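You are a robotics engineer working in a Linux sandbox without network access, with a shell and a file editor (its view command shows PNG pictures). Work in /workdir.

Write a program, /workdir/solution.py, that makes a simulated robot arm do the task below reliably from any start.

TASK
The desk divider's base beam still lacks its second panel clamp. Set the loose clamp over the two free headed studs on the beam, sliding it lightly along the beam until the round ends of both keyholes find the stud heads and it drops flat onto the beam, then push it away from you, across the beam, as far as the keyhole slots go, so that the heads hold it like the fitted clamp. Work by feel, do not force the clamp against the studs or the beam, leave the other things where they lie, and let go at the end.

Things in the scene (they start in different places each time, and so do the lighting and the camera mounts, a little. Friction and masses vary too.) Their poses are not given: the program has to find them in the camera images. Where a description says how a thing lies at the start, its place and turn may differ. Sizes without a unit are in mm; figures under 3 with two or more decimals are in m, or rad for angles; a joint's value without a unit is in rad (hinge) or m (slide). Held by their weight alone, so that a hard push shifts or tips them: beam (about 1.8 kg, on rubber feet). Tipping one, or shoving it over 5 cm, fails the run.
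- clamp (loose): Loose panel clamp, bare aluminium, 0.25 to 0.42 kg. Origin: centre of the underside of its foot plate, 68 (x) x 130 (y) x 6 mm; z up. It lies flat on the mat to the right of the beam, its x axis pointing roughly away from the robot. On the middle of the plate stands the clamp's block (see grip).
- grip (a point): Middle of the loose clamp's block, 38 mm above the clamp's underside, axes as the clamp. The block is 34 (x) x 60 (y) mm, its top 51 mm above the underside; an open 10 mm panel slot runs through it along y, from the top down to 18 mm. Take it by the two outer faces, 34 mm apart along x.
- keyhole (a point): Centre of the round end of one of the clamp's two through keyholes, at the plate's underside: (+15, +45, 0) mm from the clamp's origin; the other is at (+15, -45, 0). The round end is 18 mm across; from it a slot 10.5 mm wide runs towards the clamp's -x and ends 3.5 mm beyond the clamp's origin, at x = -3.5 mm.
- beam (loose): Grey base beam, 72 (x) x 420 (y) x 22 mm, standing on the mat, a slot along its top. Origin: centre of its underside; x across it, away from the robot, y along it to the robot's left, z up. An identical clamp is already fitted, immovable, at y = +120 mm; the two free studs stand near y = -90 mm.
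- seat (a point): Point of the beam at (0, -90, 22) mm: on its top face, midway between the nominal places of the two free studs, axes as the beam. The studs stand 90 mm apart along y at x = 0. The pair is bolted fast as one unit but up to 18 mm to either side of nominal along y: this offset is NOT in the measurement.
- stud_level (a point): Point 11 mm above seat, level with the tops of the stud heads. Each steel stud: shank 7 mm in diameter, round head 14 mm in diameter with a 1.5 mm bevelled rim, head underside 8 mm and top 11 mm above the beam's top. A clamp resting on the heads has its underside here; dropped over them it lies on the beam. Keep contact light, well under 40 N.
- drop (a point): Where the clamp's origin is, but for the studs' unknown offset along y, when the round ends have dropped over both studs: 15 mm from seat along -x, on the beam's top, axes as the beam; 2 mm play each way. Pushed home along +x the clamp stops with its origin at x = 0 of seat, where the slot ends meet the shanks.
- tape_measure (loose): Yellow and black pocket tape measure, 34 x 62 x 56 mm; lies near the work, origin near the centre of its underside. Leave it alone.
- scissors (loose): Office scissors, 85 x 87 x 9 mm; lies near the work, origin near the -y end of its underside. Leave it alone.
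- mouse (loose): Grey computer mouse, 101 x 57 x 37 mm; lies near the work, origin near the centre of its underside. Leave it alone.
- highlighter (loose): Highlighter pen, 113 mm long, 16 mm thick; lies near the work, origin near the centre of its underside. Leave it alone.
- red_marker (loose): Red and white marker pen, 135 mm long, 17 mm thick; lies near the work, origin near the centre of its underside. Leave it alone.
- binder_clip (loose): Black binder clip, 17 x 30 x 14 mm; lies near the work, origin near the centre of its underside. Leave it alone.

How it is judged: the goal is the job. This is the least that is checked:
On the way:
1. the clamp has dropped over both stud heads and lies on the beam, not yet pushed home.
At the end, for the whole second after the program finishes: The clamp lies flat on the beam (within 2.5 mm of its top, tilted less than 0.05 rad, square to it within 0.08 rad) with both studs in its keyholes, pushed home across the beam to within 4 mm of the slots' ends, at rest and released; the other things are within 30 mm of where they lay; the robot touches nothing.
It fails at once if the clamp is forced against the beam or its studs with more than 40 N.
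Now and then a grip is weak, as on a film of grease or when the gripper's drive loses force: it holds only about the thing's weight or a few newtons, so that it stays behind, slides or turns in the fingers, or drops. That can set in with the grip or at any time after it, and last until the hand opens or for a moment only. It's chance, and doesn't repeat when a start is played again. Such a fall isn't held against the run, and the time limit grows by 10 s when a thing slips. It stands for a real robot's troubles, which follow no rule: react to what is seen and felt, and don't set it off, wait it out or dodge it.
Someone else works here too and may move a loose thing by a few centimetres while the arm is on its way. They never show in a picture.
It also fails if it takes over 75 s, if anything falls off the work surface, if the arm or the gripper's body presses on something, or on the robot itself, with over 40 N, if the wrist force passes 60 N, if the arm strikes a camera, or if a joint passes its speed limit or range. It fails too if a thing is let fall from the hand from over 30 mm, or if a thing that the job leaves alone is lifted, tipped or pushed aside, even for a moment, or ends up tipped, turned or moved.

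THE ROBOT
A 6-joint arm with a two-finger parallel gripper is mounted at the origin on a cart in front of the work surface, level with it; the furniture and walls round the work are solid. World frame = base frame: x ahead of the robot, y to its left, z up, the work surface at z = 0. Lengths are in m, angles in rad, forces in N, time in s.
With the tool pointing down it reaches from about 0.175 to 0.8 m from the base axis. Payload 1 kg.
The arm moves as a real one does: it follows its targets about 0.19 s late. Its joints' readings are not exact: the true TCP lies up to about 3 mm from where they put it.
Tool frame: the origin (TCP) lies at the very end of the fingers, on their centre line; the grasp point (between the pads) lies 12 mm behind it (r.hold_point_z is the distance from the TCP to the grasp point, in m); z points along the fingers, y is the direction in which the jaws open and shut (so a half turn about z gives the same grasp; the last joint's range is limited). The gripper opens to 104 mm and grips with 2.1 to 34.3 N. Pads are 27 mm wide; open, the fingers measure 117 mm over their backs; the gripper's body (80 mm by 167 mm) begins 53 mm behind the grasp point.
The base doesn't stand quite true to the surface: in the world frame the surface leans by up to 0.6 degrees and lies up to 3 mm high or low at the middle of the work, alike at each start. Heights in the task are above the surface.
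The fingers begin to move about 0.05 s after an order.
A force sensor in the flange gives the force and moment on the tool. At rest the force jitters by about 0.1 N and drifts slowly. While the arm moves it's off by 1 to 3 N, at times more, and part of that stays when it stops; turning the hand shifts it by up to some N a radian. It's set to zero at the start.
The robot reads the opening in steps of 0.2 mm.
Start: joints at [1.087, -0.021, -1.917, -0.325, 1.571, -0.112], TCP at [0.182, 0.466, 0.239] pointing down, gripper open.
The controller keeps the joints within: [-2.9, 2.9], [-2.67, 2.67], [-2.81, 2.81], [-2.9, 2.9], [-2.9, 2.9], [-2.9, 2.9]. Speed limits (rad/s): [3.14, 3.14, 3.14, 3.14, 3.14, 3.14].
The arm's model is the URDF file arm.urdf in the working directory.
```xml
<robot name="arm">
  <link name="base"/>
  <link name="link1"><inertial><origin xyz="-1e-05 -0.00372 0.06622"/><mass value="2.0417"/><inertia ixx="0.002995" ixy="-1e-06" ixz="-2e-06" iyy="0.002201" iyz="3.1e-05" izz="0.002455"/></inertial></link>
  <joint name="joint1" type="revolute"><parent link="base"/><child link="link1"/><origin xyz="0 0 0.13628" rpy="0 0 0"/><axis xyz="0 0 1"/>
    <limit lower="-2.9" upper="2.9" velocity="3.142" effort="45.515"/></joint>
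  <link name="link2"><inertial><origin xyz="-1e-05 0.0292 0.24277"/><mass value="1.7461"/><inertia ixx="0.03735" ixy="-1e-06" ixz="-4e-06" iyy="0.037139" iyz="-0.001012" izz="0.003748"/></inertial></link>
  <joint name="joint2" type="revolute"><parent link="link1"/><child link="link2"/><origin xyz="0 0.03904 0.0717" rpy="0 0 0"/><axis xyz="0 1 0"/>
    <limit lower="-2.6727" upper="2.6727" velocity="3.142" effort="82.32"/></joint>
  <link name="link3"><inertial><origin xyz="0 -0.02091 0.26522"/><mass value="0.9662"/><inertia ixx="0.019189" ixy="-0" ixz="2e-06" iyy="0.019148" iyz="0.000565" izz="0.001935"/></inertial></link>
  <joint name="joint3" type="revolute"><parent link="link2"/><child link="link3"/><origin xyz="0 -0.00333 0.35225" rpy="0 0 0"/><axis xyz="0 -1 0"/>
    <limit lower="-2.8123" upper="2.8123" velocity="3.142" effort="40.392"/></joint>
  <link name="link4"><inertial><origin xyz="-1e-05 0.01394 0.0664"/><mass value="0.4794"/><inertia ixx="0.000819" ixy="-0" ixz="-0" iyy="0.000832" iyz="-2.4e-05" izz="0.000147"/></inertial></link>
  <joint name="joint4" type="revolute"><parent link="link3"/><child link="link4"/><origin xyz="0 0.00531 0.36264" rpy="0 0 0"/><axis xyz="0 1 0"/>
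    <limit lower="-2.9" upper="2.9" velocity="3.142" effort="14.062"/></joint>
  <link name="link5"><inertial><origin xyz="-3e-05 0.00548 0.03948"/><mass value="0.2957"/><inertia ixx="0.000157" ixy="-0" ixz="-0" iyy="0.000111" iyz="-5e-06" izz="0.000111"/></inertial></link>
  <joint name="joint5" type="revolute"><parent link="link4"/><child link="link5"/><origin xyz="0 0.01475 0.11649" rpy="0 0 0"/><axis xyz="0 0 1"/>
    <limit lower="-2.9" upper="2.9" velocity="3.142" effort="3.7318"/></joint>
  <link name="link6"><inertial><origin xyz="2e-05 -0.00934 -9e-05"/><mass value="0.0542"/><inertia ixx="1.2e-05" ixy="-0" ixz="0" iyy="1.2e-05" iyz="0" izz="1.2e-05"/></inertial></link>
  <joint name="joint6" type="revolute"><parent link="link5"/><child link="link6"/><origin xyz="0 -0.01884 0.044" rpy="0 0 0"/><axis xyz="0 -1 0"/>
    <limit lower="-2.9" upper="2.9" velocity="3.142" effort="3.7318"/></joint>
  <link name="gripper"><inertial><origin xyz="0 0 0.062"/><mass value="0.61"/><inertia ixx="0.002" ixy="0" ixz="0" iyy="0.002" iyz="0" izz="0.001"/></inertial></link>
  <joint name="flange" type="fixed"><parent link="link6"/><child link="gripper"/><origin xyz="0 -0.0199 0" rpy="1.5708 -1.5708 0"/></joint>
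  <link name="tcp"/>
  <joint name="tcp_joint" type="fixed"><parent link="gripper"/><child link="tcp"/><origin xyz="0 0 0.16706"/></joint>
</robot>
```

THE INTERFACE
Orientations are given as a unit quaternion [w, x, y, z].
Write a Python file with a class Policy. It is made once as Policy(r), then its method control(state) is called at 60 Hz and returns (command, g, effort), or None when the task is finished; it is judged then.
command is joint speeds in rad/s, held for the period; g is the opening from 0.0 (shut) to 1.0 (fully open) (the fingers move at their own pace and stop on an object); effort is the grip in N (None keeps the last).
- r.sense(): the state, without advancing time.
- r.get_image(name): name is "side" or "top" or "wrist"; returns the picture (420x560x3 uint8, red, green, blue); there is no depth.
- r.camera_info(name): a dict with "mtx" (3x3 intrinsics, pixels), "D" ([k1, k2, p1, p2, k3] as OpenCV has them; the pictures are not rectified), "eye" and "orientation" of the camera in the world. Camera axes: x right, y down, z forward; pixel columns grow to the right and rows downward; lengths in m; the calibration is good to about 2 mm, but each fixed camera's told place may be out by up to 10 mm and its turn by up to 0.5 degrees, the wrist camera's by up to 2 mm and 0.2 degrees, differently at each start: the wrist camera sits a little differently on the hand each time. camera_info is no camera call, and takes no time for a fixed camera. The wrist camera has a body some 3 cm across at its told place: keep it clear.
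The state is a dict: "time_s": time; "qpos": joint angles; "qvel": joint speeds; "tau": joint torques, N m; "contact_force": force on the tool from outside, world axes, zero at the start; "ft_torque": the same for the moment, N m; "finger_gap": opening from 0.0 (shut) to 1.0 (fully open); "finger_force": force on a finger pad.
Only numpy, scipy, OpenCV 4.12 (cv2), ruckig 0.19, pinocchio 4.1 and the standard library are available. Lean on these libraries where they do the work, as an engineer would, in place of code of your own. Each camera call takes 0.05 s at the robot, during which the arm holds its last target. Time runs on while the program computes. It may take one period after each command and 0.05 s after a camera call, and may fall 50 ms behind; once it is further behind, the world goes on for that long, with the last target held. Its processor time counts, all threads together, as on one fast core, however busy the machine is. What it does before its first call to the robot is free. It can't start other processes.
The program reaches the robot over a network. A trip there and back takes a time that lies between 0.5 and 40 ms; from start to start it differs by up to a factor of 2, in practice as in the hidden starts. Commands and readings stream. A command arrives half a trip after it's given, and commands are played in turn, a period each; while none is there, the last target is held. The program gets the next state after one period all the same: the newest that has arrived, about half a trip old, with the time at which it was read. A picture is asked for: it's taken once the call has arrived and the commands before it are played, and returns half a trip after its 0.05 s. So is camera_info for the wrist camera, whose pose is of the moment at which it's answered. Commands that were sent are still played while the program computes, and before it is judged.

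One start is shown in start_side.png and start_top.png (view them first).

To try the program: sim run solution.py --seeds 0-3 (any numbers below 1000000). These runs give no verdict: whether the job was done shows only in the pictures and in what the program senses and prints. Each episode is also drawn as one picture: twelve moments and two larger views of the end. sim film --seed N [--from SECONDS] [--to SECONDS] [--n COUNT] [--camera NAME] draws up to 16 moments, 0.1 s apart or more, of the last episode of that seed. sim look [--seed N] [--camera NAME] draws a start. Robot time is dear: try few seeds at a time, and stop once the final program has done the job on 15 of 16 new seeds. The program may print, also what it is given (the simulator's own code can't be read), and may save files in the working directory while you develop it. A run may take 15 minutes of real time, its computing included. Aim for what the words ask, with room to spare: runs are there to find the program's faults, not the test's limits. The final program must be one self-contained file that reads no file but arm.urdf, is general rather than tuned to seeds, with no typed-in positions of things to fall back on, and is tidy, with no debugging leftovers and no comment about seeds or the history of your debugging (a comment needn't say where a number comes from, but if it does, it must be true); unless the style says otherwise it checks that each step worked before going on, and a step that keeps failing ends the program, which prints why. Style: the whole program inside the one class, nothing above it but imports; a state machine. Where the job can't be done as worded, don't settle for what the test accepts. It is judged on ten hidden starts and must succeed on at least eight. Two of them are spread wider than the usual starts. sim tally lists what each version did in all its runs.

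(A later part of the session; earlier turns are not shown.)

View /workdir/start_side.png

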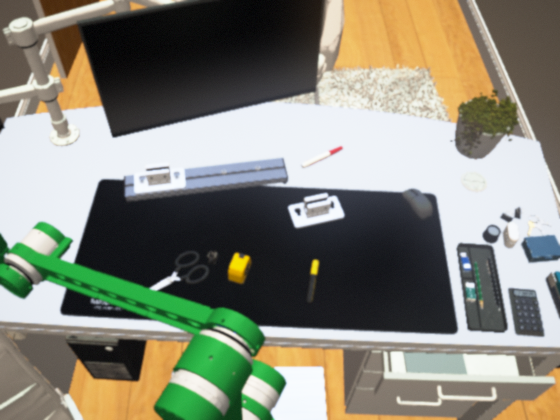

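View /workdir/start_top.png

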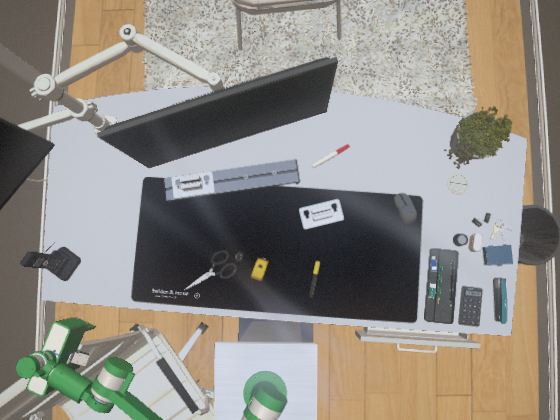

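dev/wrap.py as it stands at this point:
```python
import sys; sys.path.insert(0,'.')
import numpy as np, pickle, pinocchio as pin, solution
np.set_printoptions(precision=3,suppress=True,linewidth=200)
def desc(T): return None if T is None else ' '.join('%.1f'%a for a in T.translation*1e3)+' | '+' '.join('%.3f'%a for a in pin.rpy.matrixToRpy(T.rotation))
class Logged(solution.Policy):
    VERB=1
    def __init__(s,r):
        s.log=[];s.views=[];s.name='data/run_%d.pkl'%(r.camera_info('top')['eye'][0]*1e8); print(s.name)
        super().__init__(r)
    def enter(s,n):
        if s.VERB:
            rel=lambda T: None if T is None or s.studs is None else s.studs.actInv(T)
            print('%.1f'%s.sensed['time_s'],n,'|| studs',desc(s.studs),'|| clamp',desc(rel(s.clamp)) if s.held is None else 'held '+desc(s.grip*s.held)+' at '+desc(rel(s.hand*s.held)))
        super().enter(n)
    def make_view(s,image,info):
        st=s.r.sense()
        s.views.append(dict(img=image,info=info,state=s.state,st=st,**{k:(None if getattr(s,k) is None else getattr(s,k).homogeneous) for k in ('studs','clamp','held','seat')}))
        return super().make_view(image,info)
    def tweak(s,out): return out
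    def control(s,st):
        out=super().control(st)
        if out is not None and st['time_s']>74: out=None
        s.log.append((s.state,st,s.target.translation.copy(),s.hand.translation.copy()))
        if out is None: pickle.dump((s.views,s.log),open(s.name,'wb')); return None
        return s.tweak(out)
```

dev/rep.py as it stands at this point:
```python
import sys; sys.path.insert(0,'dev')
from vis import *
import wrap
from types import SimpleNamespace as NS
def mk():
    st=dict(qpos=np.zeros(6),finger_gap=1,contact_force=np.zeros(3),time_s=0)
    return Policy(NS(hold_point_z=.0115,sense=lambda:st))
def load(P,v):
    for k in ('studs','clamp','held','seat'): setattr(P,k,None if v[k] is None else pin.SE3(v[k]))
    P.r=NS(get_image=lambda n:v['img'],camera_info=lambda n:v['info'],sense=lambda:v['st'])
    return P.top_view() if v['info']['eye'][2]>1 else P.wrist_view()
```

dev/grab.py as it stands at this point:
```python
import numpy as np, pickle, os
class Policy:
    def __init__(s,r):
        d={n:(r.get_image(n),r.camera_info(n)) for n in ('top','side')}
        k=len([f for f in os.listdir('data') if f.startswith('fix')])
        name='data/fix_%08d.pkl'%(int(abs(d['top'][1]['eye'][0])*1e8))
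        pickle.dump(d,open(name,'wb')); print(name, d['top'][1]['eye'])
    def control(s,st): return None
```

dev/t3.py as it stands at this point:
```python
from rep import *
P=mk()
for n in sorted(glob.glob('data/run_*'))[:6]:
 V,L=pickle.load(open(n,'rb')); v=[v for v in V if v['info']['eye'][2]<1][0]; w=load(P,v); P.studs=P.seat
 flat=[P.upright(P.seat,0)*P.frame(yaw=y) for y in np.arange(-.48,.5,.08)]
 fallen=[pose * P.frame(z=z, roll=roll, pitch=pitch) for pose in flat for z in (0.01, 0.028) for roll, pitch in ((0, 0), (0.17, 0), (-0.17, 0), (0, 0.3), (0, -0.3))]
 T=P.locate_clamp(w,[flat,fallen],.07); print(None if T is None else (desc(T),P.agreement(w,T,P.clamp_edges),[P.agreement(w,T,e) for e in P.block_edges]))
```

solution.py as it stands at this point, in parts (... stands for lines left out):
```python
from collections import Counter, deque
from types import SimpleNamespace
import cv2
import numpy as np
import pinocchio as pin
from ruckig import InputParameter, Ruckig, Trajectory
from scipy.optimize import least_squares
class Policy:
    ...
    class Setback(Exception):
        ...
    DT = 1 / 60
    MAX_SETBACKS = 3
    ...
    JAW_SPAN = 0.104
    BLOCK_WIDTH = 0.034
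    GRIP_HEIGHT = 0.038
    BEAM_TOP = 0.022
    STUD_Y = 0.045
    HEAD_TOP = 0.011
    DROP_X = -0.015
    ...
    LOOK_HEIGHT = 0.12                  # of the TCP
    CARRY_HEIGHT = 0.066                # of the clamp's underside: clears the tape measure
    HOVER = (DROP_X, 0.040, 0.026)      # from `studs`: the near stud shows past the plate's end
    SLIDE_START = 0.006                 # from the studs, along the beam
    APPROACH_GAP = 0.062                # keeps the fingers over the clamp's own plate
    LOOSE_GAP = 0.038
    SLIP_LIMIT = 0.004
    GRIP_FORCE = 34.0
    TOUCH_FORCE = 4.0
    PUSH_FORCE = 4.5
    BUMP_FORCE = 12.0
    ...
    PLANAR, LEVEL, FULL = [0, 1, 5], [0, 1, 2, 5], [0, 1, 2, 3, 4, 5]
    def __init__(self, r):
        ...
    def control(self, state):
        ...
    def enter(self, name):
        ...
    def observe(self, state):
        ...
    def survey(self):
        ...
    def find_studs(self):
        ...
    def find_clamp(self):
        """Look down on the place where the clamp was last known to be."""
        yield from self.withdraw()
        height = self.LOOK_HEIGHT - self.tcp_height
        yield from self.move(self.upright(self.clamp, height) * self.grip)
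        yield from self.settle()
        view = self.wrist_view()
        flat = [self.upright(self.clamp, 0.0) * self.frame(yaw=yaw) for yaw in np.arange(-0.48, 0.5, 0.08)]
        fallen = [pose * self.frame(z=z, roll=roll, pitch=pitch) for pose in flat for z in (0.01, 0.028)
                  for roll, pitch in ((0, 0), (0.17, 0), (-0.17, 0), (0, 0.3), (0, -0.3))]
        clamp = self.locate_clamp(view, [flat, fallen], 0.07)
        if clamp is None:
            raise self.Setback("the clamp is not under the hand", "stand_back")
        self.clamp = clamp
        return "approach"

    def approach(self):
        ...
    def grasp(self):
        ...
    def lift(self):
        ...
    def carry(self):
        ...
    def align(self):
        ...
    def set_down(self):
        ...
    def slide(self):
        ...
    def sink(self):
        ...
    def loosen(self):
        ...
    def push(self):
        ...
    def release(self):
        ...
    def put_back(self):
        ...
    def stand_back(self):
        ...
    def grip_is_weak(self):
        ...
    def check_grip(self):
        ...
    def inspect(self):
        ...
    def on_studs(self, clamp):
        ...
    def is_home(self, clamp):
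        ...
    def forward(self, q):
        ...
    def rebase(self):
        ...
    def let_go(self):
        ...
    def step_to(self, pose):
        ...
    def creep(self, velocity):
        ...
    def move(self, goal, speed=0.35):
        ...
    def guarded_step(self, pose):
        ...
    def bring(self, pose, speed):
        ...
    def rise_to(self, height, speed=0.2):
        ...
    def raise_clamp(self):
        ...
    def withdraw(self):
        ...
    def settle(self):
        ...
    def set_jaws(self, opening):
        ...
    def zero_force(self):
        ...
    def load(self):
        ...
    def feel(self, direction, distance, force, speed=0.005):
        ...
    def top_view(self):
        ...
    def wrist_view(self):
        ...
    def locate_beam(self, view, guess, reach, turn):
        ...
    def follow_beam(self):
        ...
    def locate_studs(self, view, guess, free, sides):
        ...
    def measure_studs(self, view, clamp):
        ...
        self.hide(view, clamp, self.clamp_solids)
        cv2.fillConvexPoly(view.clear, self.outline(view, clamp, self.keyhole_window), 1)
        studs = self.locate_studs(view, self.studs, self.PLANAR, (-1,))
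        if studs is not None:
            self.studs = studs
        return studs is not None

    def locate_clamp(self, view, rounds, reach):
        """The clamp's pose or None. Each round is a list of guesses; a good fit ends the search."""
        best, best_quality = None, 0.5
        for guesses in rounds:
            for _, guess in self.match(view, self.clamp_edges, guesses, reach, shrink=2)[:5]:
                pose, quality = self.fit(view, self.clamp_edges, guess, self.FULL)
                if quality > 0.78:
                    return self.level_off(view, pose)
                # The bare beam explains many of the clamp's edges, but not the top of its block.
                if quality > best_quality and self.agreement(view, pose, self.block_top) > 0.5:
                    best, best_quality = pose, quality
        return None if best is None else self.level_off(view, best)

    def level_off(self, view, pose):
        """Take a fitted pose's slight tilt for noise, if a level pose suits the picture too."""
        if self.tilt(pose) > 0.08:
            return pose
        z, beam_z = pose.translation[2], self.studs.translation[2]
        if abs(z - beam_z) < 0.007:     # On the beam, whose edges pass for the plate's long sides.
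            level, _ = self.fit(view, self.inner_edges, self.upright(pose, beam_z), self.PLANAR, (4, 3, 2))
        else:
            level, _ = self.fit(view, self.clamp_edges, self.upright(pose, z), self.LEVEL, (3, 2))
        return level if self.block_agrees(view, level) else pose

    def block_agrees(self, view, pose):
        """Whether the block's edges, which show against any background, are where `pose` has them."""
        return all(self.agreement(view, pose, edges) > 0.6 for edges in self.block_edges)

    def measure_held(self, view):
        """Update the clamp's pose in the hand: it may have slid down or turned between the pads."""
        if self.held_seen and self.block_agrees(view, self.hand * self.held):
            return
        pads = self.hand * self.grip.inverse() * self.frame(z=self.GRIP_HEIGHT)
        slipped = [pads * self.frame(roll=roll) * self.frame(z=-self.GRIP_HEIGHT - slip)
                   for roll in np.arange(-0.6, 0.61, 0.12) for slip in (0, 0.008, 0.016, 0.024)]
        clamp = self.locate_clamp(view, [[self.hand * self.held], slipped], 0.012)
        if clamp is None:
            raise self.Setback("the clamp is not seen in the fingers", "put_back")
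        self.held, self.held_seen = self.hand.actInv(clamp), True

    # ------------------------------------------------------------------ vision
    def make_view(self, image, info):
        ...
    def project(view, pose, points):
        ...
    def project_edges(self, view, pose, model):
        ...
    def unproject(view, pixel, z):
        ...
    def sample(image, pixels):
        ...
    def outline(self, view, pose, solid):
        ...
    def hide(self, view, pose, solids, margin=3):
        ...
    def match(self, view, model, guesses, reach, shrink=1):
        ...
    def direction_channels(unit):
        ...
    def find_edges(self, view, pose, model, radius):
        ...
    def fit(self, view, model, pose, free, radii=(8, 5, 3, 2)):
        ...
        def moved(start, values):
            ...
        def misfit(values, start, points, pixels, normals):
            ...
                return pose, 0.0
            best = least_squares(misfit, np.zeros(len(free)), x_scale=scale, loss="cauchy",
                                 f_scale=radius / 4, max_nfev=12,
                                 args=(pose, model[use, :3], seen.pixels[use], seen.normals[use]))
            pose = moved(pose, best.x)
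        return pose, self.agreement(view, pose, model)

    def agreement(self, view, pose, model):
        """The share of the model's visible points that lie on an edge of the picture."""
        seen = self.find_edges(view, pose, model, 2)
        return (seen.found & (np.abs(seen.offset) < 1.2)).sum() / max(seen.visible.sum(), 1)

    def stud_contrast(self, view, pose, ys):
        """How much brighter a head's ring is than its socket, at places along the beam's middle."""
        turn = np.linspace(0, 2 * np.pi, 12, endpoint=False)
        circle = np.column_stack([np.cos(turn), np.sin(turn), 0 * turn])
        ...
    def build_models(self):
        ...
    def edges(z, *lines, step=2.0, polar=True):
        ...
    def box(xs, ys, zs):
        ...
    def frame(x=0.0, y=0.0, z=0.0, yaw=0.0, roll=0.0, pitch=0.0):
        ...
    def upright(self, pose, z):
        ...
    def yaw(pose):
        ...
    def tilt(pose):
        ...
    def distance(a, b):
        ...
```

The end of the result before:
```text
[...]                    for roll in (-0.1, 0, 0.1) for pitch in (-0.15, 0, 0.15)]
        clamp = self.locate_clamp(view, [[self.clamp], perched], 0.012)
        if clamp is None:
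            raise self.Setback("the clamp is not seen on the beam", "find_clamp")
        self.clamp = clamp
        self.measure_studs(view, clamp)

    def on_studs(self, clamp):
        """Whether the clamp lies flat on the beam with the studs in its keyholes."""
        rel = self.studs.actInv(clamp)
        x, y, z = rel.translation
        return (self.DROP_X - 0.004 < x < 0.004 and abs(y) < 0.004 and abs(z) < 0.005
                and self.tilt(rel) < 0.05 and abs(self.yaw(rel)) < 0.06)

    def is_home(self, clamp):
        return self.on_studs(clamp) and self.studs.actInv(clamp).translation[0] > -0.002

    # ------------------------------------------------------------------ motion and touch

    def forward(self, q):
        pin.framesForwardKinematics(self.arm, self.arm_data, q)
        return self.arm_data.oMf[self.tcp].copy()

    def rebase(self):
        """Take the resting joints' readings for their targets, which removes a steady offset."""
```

```bash
cd /workdir; sim run solution.py --seeds 100-107 | tee dev/b1.txt; cat > dev/ends.py <<'E'
import cv2,numpy as np,re,sys
fs=re.findall(r'picture: (\S+)',open(sys.argv[1]).read()); o=[]
for f in fs:
    im=cv2.imread(f); o.append(cv2.putText(np.hstack([im[760:1090,170:430],im[800:1040,740:1060].repeat(1,0)[np.clip(np.arange(330),0,239)]]),f.split('_')[-1][:-4],(5,22),0,.7,(0,255,255),2))
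while len(o)%3: o.append(o[0]*0)
cv2.imwrite('m.png',np.vstack([np.hstack(o[i:i+3]) for i in range(0,len(o),3)]))
E
python3 dev/ends.py dev/b1.txt
```

View /workdir/m.png

```text
seed 100: ran (30.09 s, 1.77 s of it while the program computed)
  peaks (forces smoothed over 0.04 s; joint_speed as a share of its limit): {'wrist_N': 7.55, 'joint_speed': 0.36}
  printed:
    The clamp is home and released.
seed 101: ran (55.19 s, 4.47 s of it while the program computed)
  peaks (forces smoothed over 0.04 s; joint_speed as a share of its limit): {'wrist_N': 8.19, 'joint_speed': 0.36}
  printed:
    In 'release' the clamp is not seen on the beam; going on with 'find_clamp'.
    In 'approach' the clamp has moved; going on with 'find_clamp'.
    In 'release' the clamp is not seen on the beam; going on with 'find_clamp'.
    In 'approach' the clamp has moved; going on with 'find_clamp'.
    The clamp is home and released.
seed 102: ran (29.15 s, 1.82 s of it while the program computed)
  peaks (forces smoothed over 0.04 s; joint_speed as a share of its limit): {'wrist_N': 8.64, 'joint_speed': 0.31}; upsets: ['clamp was moved 26 mm at 4.9 s']
  printed:
    The clamp is home and released.
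seed 103: ran (30.35 s, 1.96 s of it while the program computed)
  peaks (forces smoothed over 0.04 s; joint_speed as a share of its limit): {'wrist_N': 6.85, 'joint_speed': 0.38}; upsets: ['clamp was moved 18 mm at 5.5 s']
  printed:
    The clamp is home and released.
seed 104: ran (29.47 s, 1.71 s of it while the program computed)
  peaks (forces smoothed over 0.04 s; joint_speed as a share of its limit): {'wrist_N': 7.18, 'joint_speed': 0.32}
  printed:
    The clamp is home and released.
seed 105: ran (47.34 s, 2.73 s of it while the program computed)
  peaks (forces smoothed over 0.04 s; joint_speed as a share of its limit): {'wrist_N': 8.88, 'joint_speed': 0.32}; upsets: ['clamp was moved 29 mm at 5.2 s']
  printed:
    In 'release' the clamp is not seen on the beam; going on with 'find_clamp'.
    In 'approach' the clamp has moved; going on with 'find_clamp'.
    In 'approach' the clamp has moved; going on with 'find_clamp'.
    In 'approach' the clamp has moved; going on with 'find_clamp'.
    The clamp is home and released.
seed 106: ran (30.02 s, 1.79 s of it while the program computed)
  peaks (forces smoothed over 0.04 s; joint_speed as a share of its limit): {'wrist_N': 7.5, 'joint_speed': 0.34}
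  printed:
    The clamp is home and released.
seed 107: ran (40.19 s, 2.13 s of it while the program computed)
  peaks (forces smoothed over 0.04 s; joint_speed as a share of its limit): {'wrist_N': 7.4, 'joint_speed': 0.31}
  printed:
    In 'release' the clamp is not seen on the beam; going on with 'find_clamp'.
    In 'approach' the clamp has moved; going on with 'find_clamp'.
    In 'approach' the clamp has moved; going on with 'find_clamp'.
    In 'approach' the clamp has moved; going on with 'find_clamp'.
    Giving up, 'approach' keeps failing: the clamp has moved.
seed 100 drawn, picture: /workdir/pics/film_41_100.png
seed 101 drawn, picture: /workdir/pics/film_41_101.png
seed 102 drawn, picture: /workdir/pics/film_41_102.png
seed 103 drawn, picture: /workdir/pics/film_41_103.png
seed 104 drawn, picture: /workdir/pics/film_41_104.png
seed 105 drawn, picture: /workdir/pics/film_41_105.png
seed 106 drawn, picture: /workdir/pics/film_41_106.png
seed 107 drawn, picture: /workdir/pics/film_41_107.png
8 run
```

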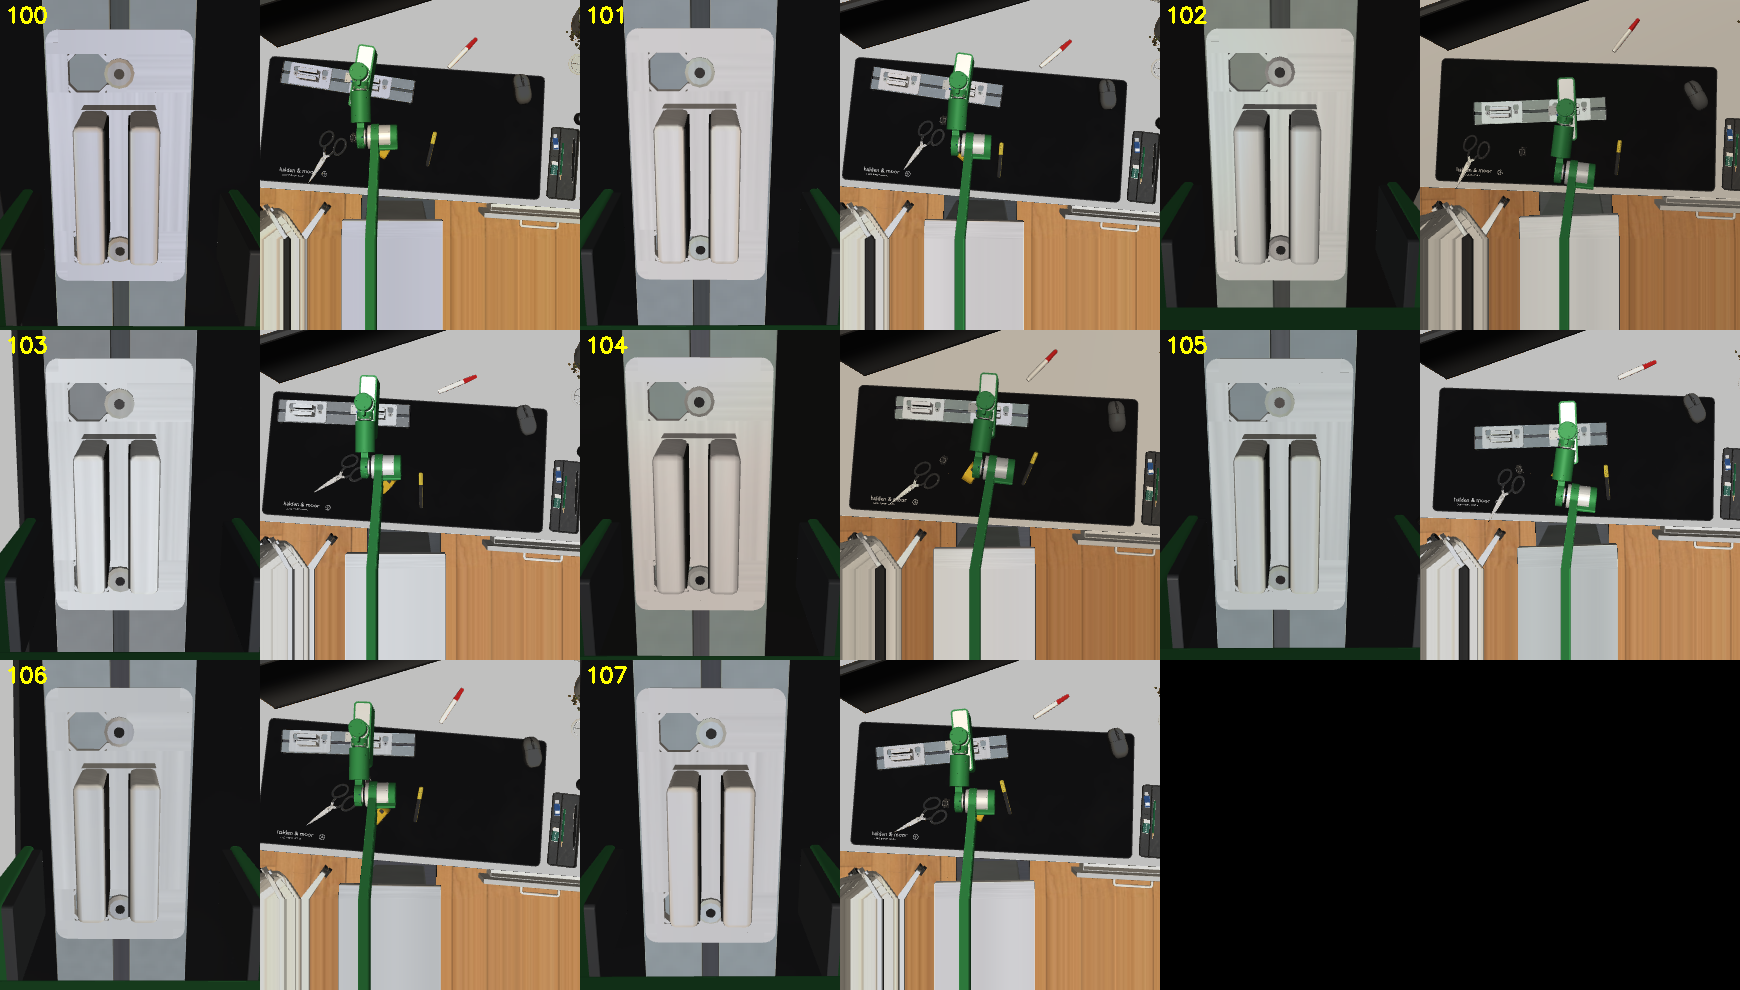

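```bash
cd /workdir; python3 - <<'E'
s=open('solution.py').read()
a=s.index("    def locate_clamp("); b=s.index("    def block_agrees(")
s=s[:a]+'''    def locate_clamp(self, view, rounds, reach):
        """The clamp's pose or None. Each round is a list of guesses; a good fit ends the search."""
        best, best_quality = None, 0.5
        for guesses in rounds:
            for _, guess in self.match(view, self.clamp_edges, guesses, reach, shrink=2)[:5]:
                pose, quality = self.fit(view, self.clamp_edges, guess, self.FULL)
                for near in (guess, pose):
                    flat = self.flat_on_beam(view, near)
                    if flat is not None:
                        return flat
                if quality > 0.78:
                    return self.level_off(view, pose)
                # The bare beam explains many of the clamp's edges, but not the top of its block.
                if quality > best_quality and self.agreement(view, pose, self.block_top) > 0.5:
                    best, best_quality = pose, quality
        return None if best is None else self.level_off(view, best)

    def flat_on_beam(self, view, near):
        """The clamp's pose if it lies flat on the beam close to `near`, or None.

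        The plate's long sides are left out, as the beam's edges would pass for them.
        """
        beam_z = self.studs.translation[2]
        if self.tilt(near) > 0.08 or abs(near.translation[2] - beam_z) > 0.008:
            return None
        pose, quality = self.fit(view, self.inner_edges, self.upright(near, beam_z), self.PLANAR, (5, 3, 2))
        return pose if quality > 0.5 and self.block_agrees(view, pose) else None

    def level_off(self, view, pose):
        """Take a fitted pose's slight tilt for noise, if a level pose suits the picture too."""
        if self.tilt(pose) > 0.08:
            return pose
        level, _ = self.fit(view, self.clamp_edges, self.upright(pose, pose.translation[2]), self.LEVEL, (3, 2))
        return level if self.block_agrees(view, level) else pose

'''+s[b:]
s=s.replace('''for z in (0.01, 0.028)
''','''for z in (0.01, 0.025)
''')
s=s.replace('''        level, _ = self.fit(view, self.clamp_edges, self.upright(pose, pose.translation[2]), self.LEVEL, (3, 2))
''','''        upright = self.upright(pose, pose.translation[2])
        level, _ = self.fit(view, self.clamp_edges, upright, self.LEVEL, (3, 2))
''')
open('solution.py','w').write(s)
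E
cat > dev/f_beam.py <<'E'
import sys; sys.path.insert(0,'dev')
import wrap
class Policy(wrap.Logged):
    n=0
    def follow_beam(s):
        super().follow_beam(); s.n+=1
        if s.n==2: s.studs=s.studs*s.frame(-.02,-.025,0,.06); print('FAULT: stale beam pose')
E
sim run dev/f_beam.py --seeds 107 | cut -c1-170
cat > dev/t4.py <<'E'
from rep import *
P=mk()
for n in sorted(glob.glob('data/run_*')):
  V,L=pickle.load(open(n,'rb'))
  for v in V:
    if v['info']['eye'][2]>1 or v['state'] not in('loosen','push','release'): continue
    w=load(P,v); T=P.locate_clamp(w,[[P.clamp]],.012)
    hi=P.clamp*P.frame(z=.011)
    print(n[9:14],'%-8s'%v['state'],None if T is None else (desc(P.studs.actInv(T))[:5],round(P.agreement(w,T,P.inner_edges),2).item(),[(round(P.agreement(w,T,e),2).item(),round(np.median(P.find_edges(w,T,e,2).offset),1).item()) for e in P.block_edges]))
E
python3 dev/t4.py; python3 dev/t3.py
```

```text
seed 107: ran (33.19 s, 2.18 s of it while the program computed)
  peaks (forces smoothed over 0.04 s; joint_speed as a share of its limit): {'wrist_N': 7.3, 'joint_speed': 0.31}
  printed:
    data/run_41892938.pkl
    0.0 survey || studs None || clamp None
    0.2 find_studs || studs None || clamp None
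    4.3 find_clamp || studs 568.9 39.6 20.9 | 0.000 -0.000 0.079 || clamp -183.7 -388.2 -20.9 | 0.000 0.000 -0.579
    6.6 approach || studs 568.9 39.6 20.9 | 0.000 -0.000 0.079 || clamp -177.7 -379.2 -20.1 | 0.000 0.000 -0.598
    9.4 grasp || studs 568.9 39.6 20.9 | 0.000 -0.000 0.079 || clamp -177.7 -378.8 -20.6 | 0.000 0.000 -0.598
    9.7 lift || studs 568.9 39.6 20.9 | 0.000 -0.000 0.079 || clamp held 0.0 0.0 0.0 | 0.000 -0.000 0.000 at -177.3 -378.8 -20.5 | 0.000 -0.001 -0.596
    11.3 carry || studs 568.9 39.6 20.9 | 0.000 -0.000 0.079 || clamp held -0.7 -0.2 0.3 | -0.000 -0.000 0.001 at -178.0 -378.3 45.2 | 0.000 -0.000 -0.595
    FAULT: stale beam pose
    15.2 align || studs 551.0 13.1 20.9 | 0.000 -0.000 0.139 || clamp held -0.7 -0.2 0.3 | -0.000 -0.000 0.001 at -13.2 33.0 26.7 | 0.004 -0.000 0.003
    In 'align' the near stud is not in sight; going on with 'carry'.
    15.7 carry || studs 551.0 13.1 20.9 | 0.000 -0.000 0.139 || clamp held -0.7 -0.2 0.3 | -0.000 -0.000 0.001 at -15.0 39.0 26.0 | -0.001 0.000 -0.001
    18.0 align || studs 569.2 39.7 20.9 | 0.000 -0.000 0.080 || clamp held -0.7 -0.2 0.3 | -0.000 -0.000 0.001 at -11.7 35.5 29.8 | 0.000 0.001 0.002
    18.5 set_down || studs 568.8 39.6 20.9 | 0.000 -0.000 0.079 || clamp held -0.7 -0.2 0.3 | -0.000 -0.000 0.001 at -14.5 40.5 26.1 | -0.000 -0.000 0.002
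    20.7 slide || studs 568.8 39.6 20.9 | 0.000 -0.000 0.079 || clamp held -0.7 -0.2 0.3 | -0.000 -0.000 0.001 at -13.7 6.5 11.8 | 0.002 -0.005 -0.000
    22.7 sink || studs 568.8 39.6 20.9 | 0.000 -0.000 0.079 || clamp held -0.7 -0.2 0.3 | -0.000 -0.000 0.001 at -15.1 1.4 9.3 | -0.000 0.000 0.002
    24.7 loosen || studs 568.8 39.6 20.9 | 0.000 -0.000 0.079 || clamp -13.8 -0.0 1.2 | 0.002 -0.004 0.001
    25.3 push || studs 568.7 39.7 20.9 | 0.000 -0.000 0.079 || clamp -13.7 0.2 0.0 | 0.000 0.000 -0.000
    29.8 release || studs 568.4 39.7 20.9 | 0.000 -0.000 0.079 || clamp 0.2 0.2 -0.0 | 0.000 0.000 -0.001
    The clamp is home and released.
    31.7 done || studs 569.0 39.5 20.9 | 0.000 -0.000 0.078 || clamp 0.1 0.2 0.0 | 0.000 -0.000 0.001
seed 107 drawn, picture: /workdir/pics/film_42_107.png
1 run
41892 loosen   (array([-13.811,   0.311,   0.   ,   0.   ,  -0.   ]), 0.96, [(1.0, -0.0), (1.0, -0.2), (1.0, -0.1)])
41892 push     (array([-0.013,  0.202,  0.   ,  0.   ,  0.   ]), 0.85, [(1.0, 0.1), (1.0, -0.2), (1.0, -0.1)])
41892 release  (array([ 0.629,  0.006,  0.   ,  0.   , -0.   ]), 0.87, [(1.0, -0.1), (1.0, -0.1), (1.0, 0.2)])
42000 loosen   (array([-13.826,  -0.082,   0.   ,   0.   ,  -0.   ]), 0.96, [(1.0, -0.0), (1.0, 0.4), (1.0, 0.3)])
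42000 push     (array([ 0.205, -1.081,  0.   ,  0.   , -0.   ]), 0.86, [(1.0, -0.1), (1.0, 0.6), (1.0, 0.3)])
42000 release  (array([ 0.639, -0.099,  0.   ,  0.   , -0.   ]), 0.88, [(1.0, 0.0), (1.0, 0.1), (1.0, 0.5)])
42063 loosen   (array([-13.819,   0.323,   0.   ,   0.   ,  -0.   ]), 0.96, [(1.0, -0.0), (1.0, -0.3), (0.92, 0.1)])
42063 push     (array([0.139, 0.064, 0.   , 0.   , 0.   ]), 0.83, [(1.0, -0.1), (1.0, -0.5), (0.92, 0.1)])
42063 release  (array([ 0.393,  0.092,  0.   ,  0.   , -0.   ]), 0.88, [(1.0, -0.0), (1.0, -0.2), (1.0, 0.3)])
42076 loosen   (array([-15.166,  -0.947,   0.   ,   0.   ,   0.   ]), 0.98, [(1.0, -0.2), (1.0, -0.0), (1.0, 0.2)])
42076 push     (array([ 0.16 , -0.556,  0.   ,  0.   ,  0.   ]), 0.88, [(1.0, -0.3), (1.0, -0.2), (1.0, 0.2)])
42076 release  (array([ 0.353, -1.433,  0.   ,  0.   , -0.   ]), 0.92, [(1.0, -0.3), (1.0, -0.1), (1.0, 0.4)])
42676 loosen   (array([-13.995,  -0.18 ,   0.   ,   0.   ,  -0.   ]), 0.98, [(1.0, 0.1), (1.0, -0.7), (1.0, -0.1)])
42676 push     (array([ 0.578, -0.25 ,  0.   ,  0.   ,  0.   ]), 0.85, [(1.0, -0.0), (1.0, -0.6), (1.0, -0.1)])
42676 release  (array([ 0.226,  0.022,  0.   ,  0.   , -0.   ]), 0.88, [(1.0, -0.1), (1.0, -0.4), (1.0, 0.2)])
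42777 loosen   (array([-13.881,   0.232,   0.   ,   0.   ,  -0.   ]), 0.99, [(1.0, -0.1), (1.0, -0.7), (1.0, 0.3)])
42777 push     (array([0.348, 0.159, 0.   , 0.   , 0.   ]), 0.85, [(1.0, -0.1), (1.0, -0.5), (1.0, 0.3)])
42777 release  (array([ 0.346,  0.703,  0.   ,  0.   , -0.   ]), 0.89, [(1.0, -0.1), (1.0, -0.5), (1.0, 0.4)])
43310 loosen   (array([-14.026,   0.33 ,   0.   ,   0.   ,  -0.   ]), 0.96, [(1.0, -0.1), (1.0, 0.0), (1.0, 0.3)])
43310 push     (array([ 0.389, -0.124,  0.   ,  0.   ,  0.   ]), 0.84, [(1.0, -0.0), (1.0, 0.5), (1.0, 0.3)])
43310 release  (array([ 0.226,  0.682,  0.   ,  0.   , -0.   ]), 0.89, [(1.0, -0.0), (1.0, 0.1), (1.0, 0.5)])
44282 loosen   (array([-15.006,  -0.733,   0.   ,   0.   ,  -0.   ]), 0.98, [(1.0, 0.1), (1.0, -0.7), (1.0, 0.1)])
44282 push     (array([ 0.116, -0.602,  0.   ,  0.   , -0.   ]), 0.86, [(1.0, 0.0), (1.0, -0.8), (1.0, 0.1)])
44282 release  (array([ 0.506, -0.568,  0.   ,  0.   , -0.   ]), 0.9, [(1.0, -0.0), (1.0, -0.4), (1.0, 0.3)])
44312 loosen   (array([-13.819,   0.08 ,   0.   ,   0.   ,   0.   ]), 0.96, [(1.0, -0.1), (1.0, 0.0), (1.0, 0.1)])
44312 loosen   (array([ 0.312, -0.063,  0.   ,  0.   ,  0.   ]), 0.83, [(1.0, -0.1), (1.0, 0.0), (1.0, 0.1)])
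44312 loosen   (array([ 0.229, -0.051,  0.   ,  0.   , -0.   ]), 0.85, [(1.0, -0.1), (1.0, 0.1), (1.0, 0.1)])
44312 push     (array([ 0.109, -0.058,  0.   ,  0.   , -0.   ]), 0.85, [(1.0, -0.0), (1.0, 0.0), (1.0, 0.1)])
44312 release  (array([ 0.357, -0.352,  0.   ,  0.   , -0.   ]), 0.89, [(1.0, -0.1), (1.0, -0.0), (1.0, 0.4)])
44580 loosen   (array([-13.985,   0.915,   0.   ,   0.   ,  -0.   ]), 0.95, [(1.0, 0.0), (1.0, -0.2), (0.92, 0.2)])
44580 push     (array([0.138, 0.716, 0.   , 0.   , 0.   ]), 0.83, [(1.0, -0.0), (1.0, -0.3), (0.92, 0.2)])
44580 release  (array([ 0.527,  0.758,  0.   ,  0.   , -0.   ]), 0.89, [(1.0, -0.1), (1.0, -0.2), (1.0, 0.4)])
44834 loosen   (array([-14.089,   1.141,   0.   ,   0.   ,  -0.   ]), 0.94, [(1.0, -0.0), (1.0, 0.2), (1.0, -0.1)])
44834 push     (array([0.2  , 0.322, 0.   , 0.   , 0.   ]), 0.84, [(1.0, -0.0), (1.0, 0.6), (1.0, 0.0)])
44834 release  (array([0.063, 1.032, 0.   , 0.   , 0.   ]), 0.89, [(1.0, 0.0), (1.0, 0.2), (1.0, 0.2)])
None
None
None
None
None
None
```

```bash
cd /workdir; python3 - <<'E'
s=open('solution.py').read()
def rep(a,b):
    global s
    assert s.count(a)==1,a
    s=s.replace(a,b)
rep("self.agreement(view, pose, edges) > 0.6","self.agreement(view, pose, edges, 1.7) > 0.6")
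rep('''    def agreement(self, view, pose, model):
        """The share of the model's visible points that lie on an edge of the picture."""
        seen = self.find_edges(view, pose, model, 2)
        return (seen.found & (np.abs(seen.offset) < 1.2))''','''    def agreement(self, view, pose, model, tolerance=1.2):
        """The share of the model's visible points within `tolerance` pixels of a picture's edge."""
        seen = self.find_edges(view, pose, model, 2)
        return (seen.found & (np.abs(seen.offset) < tolerance))''')
open('solution.py','w').write(s)
E
cat > dev/t5.py <<'E'
from rep import *
P=mk()
for n in sorted(glob.glob('data/run_*')):
  V,L=pickle.load(open(n,'rb'))
  for v in V:
    if v['info']['eye'][2]>1 or v['state'] not in('set_down','loosen'): continue
    w=load(P,v)
    if v['state']=='set_down': g=P.hand*P.held
    else: g=P.clamp; P.studs=P.studs*P.frame(z=-.008)   # as if the clamp stood 8 mm above the beam
    g=P.match(w,P.clamp_edges,[P.upright(g,P.studs.translation[2])],.012,2)[0][1]
    print(v['state'][:3],P.flat_on_beam(w,g) is not None,end='; ')
E
python3 dev/t5.py; echo; python3 dev/t3.py | xargs; sim run solution.py --seeds 200-207 | tee dev/b1.txt | grep -v drawn; python3 dev/ends.py dev/b1.txt
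```

View /workdir/m.png

```text
set False; loo False; set False; loo False; set False; loo False; loo False; set False; loo False; loo False; loo False; set False; loo False; loo False; loo False; loo False; loo False; loo False; 
None None None None None None
seed 200: ran (28.82 s, 1.76 s of it while the program computed)
  peaks (forces smoothed over 0.04 s; joint_speed as a share of its limit): {'wrist_N': 7.52, 'joint_speed': 0.36}
  printed:
    The clamp is home and released.
seed 201: stopped at 15.03 s: the arm or the gripper's body pressed on something with over 40 N (gripper body/arm wrist3 on monitor_arm c13) (15.03 s, 1.25 s of it while the program computed)
  peaks (forces smoothed over 0.04 s; joint_speed as a share of its limit): {'wrist_N': 41.35, 'joint_speed': 0.32}
seed 202: ran (29.14 s, 1.67 s of it while the program computed)
  peaks (forces smoothed over 0.04 s; joint_speed as a share of its limit): {'wrist_N': 7.51, 'joint_speed': 0.32}
  printed:
    The clamp is home and released.
seed 203: ran (29.57 s, 1.7 s of it while the program computed)
  peaks (forces smoothed over 0.04 s; joint_speed as a share of its limit): {'wrist_N': 7.75, 'joint_speed': 0.32}; upsets: ['clamp was moved 23 mm at 5.1 s']
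  printed:
    The clamp is home and released.
seed 204: ran (31.01 s, 1.83 s of it while the program computed)
  peaks (forces smoothed over 0.04 s; joint_speed as a share of its limit): {'wrist_N': 7.43, 'joint_speed': 0.52}
  printed:
    The clamp is home and released.
seed 205: ran (31.05 s, 1.75 s of it while the program computed)
  peaks (forces smoothed over 0.04 s; joint_speed as a share of its limit): {'wrist_N': 8.12, 'joint_speed': 0.29}; upsets: ['clamp was moved 21 mm at 5.3 s']
  printed:
    The clamp is home and released.
seed 206: ran (35.47 s, 1.78 s of it while the program computed)
  peaks (forces smoothed over 0.04 s; joint_speed as a share of its limit): {'wrist_N': 6.83, 'joint_speed': 0.32}; upsets: ['clamp was moved 22 mm at 5.3 s']
  printed:
    In 'lift' the clamp has left the fingers; going on with 'find_clamp'.
    The clamp is home and released.
seed 207: ran (29.51 s, 1.72 s of it while the program computed)
  peaks (forces smoothed over 0.04 s; joint_speed as a share of its limit): {'wrist_N': 7.8, 'joint_speed': 0.58}; upsets: ['clamp was moved 16 mm at 4.8 s']
  printed:
    The clamp is home and released.
8 run
```

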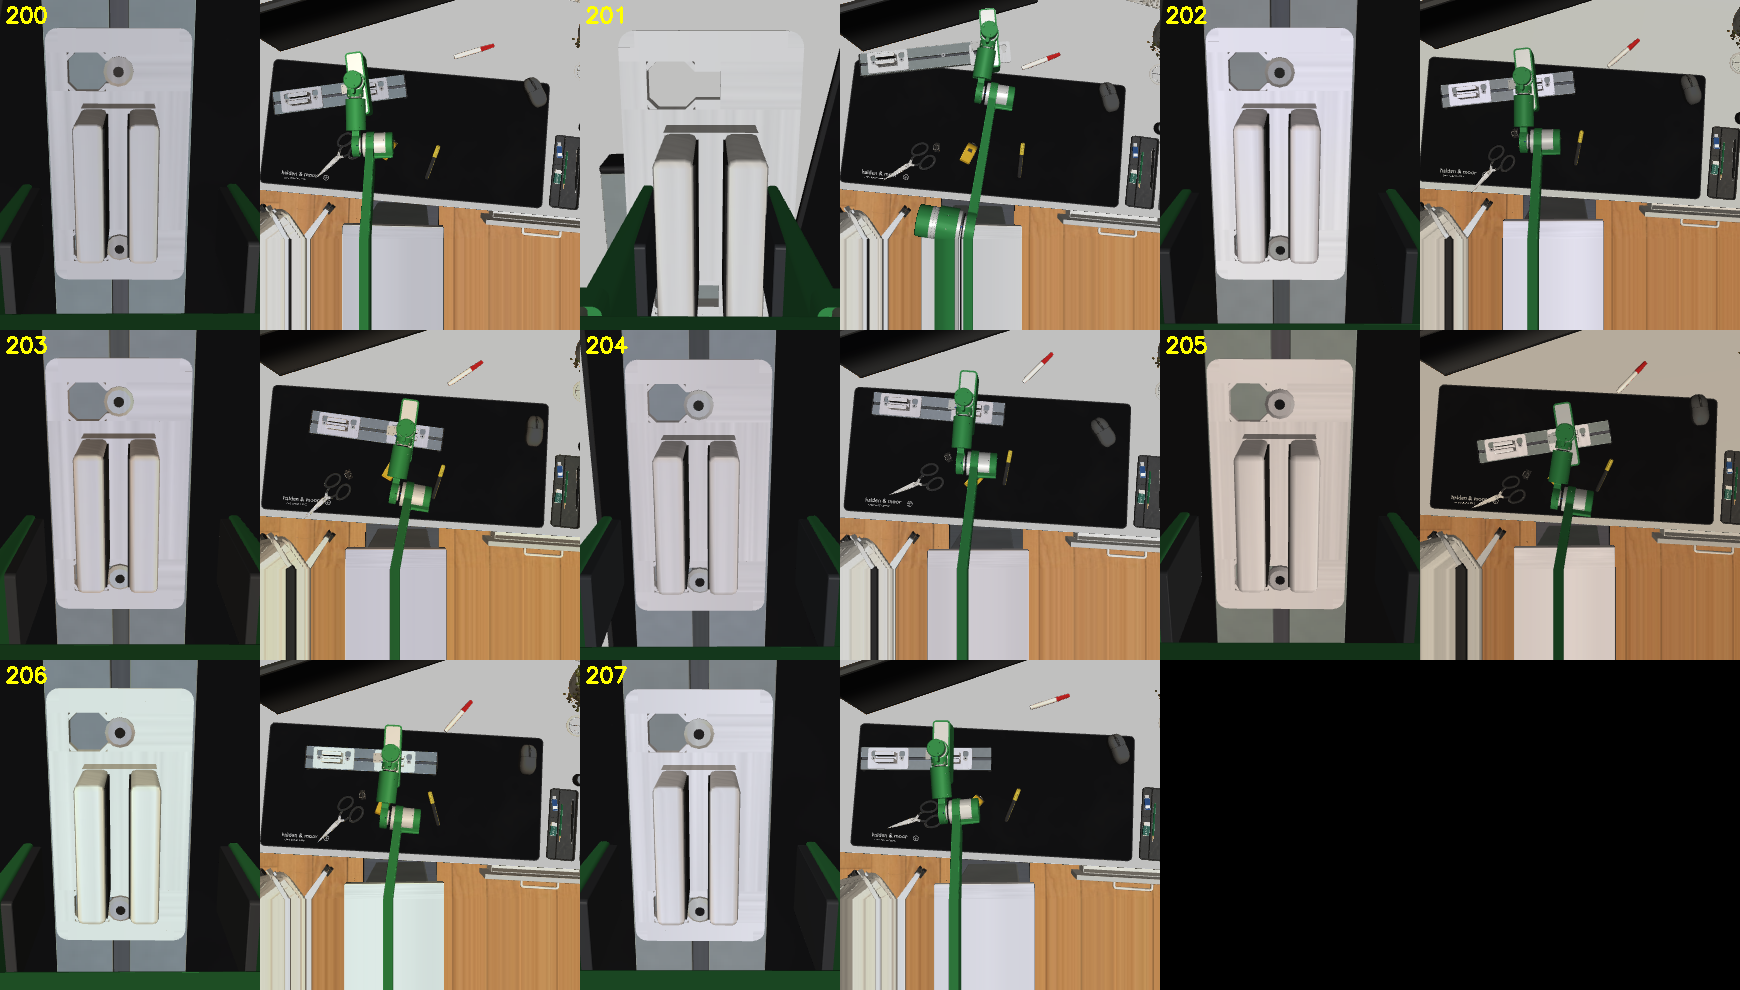

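```bash
cd /workdir; grep 201 dev/b1.txt; sim look --seed 201 --camera top; sim film --seed 201 --from 13.4 --to 15.1 --n 6 --camera side; sed -i 's/^        name=.*/        name="data\/fix201.pkl"/' dev/grab.py; sim run dev/grab.py --seeds 201
```

```text
seed 201: stopped at 15.03 s: the arm or the gripper's body pressed on something with over 40 N (gripper body/arm wrist3 on monitor_arm c13) (15.03 s, 1.25 s of it while the program computed)
seed 201 drawn, picture: /workdir/pics/film_50_201.png
picture: /workdir/pics/look_57.png
picture: /workdir/pics/part_2_201.png
seed 201: ran (1.44 s)
  peaks (forces smoothed over 0.04 s; joint_speed as a share of its limit): {'wrist_N': 0.01, 'joint_speed': 0.0}
  printed:
    data/fix201.pkl [ 0.41257278 -0.04248796  1.39059892]
1 run
```

View /workdir/pics/film_50_201.png

View /workdir/pics/part_2_201.png

```bash
cd /workdir; cat > dev/t6.py <<'E'
from rep import *
P=mk(); d=pickle.load(open('data/fix201.pkl','rb')); w=P.make_view(*d['top']); print(desc(P.locate_beam(w,P.frame(.42,-.04,.022),.35,.6)))
cv2.imwrite('m.png',cv2.resize(np.hstack([d['top'][0][:280,:420],d['side'][0][:280,:420]]),None,fx=2.4,fy=2.4,interpolation=cv2.INTER_CUBIC)[...,::-1])
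E
python3 dev/t6.py
```

View /workdir/m.png

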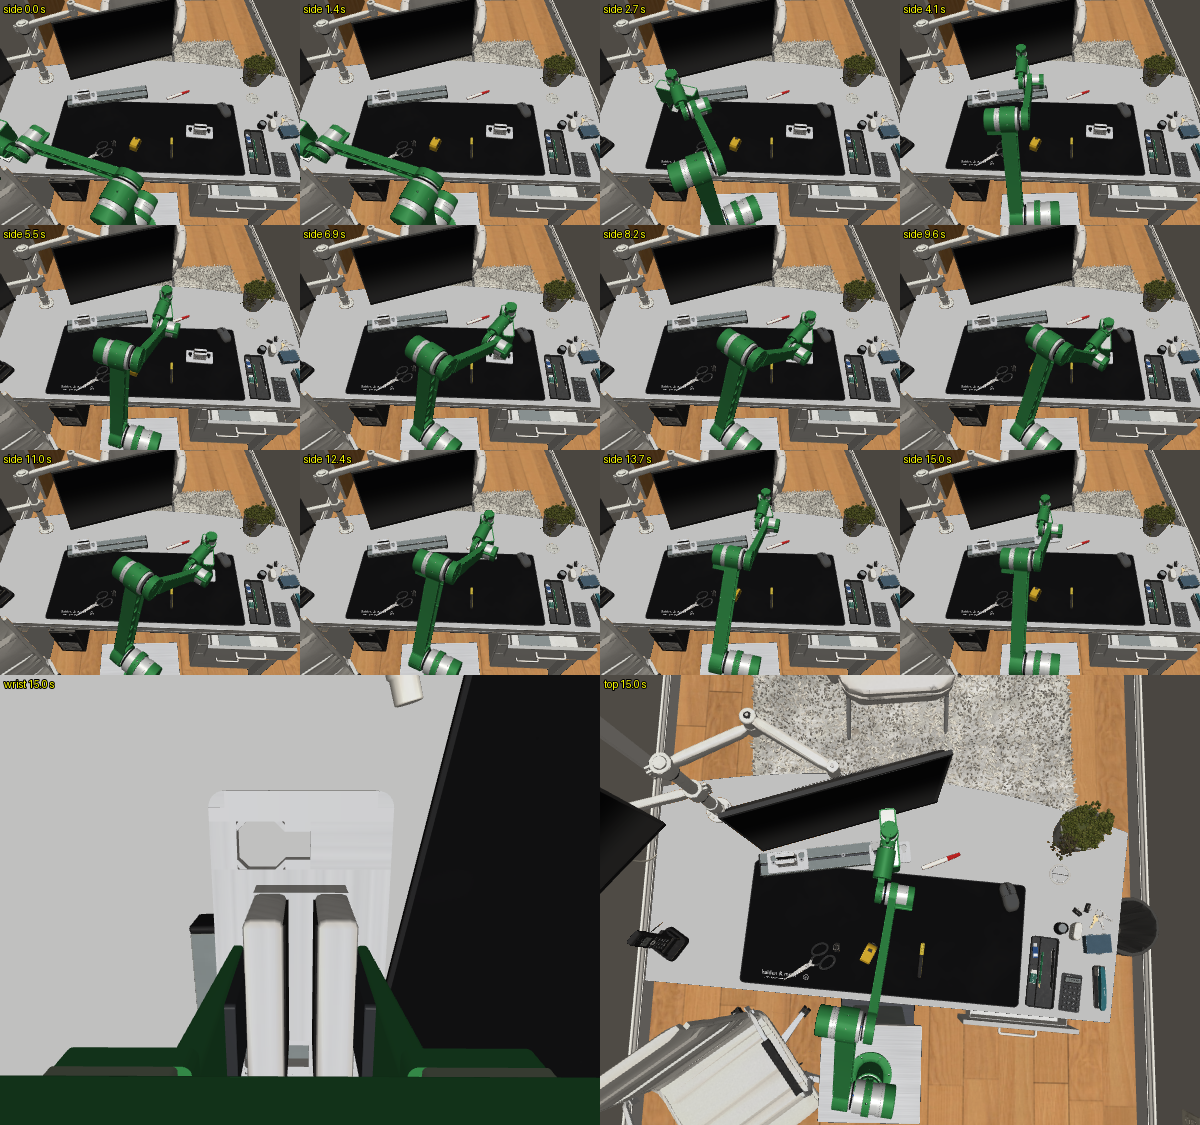

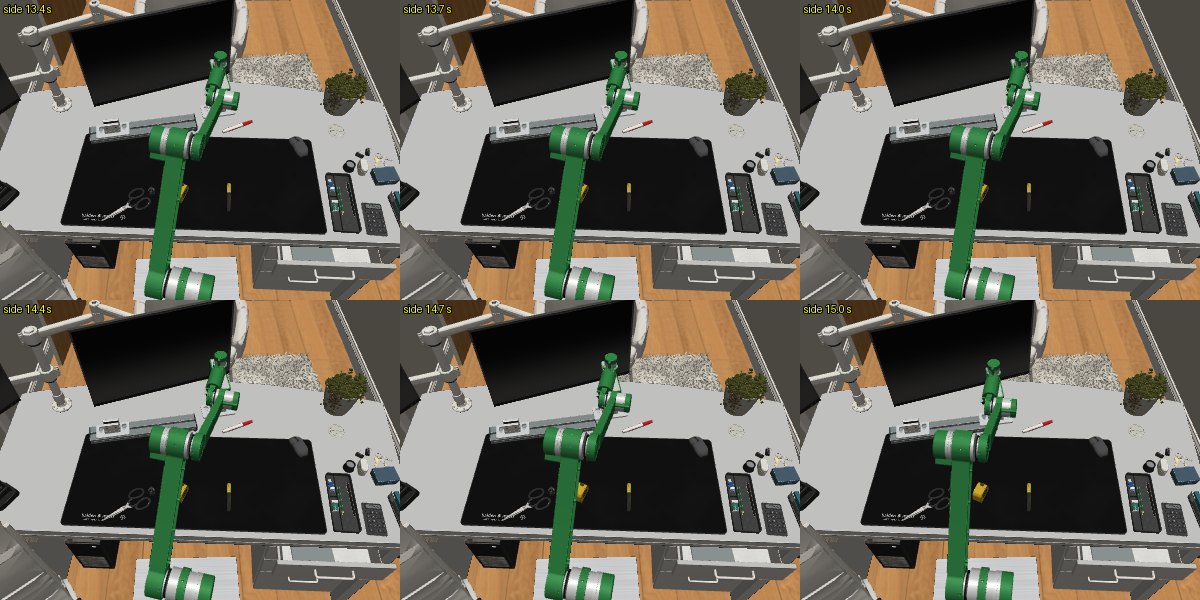

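```text
[691.658  86.834  22.      0.     -0.      0.142]
```

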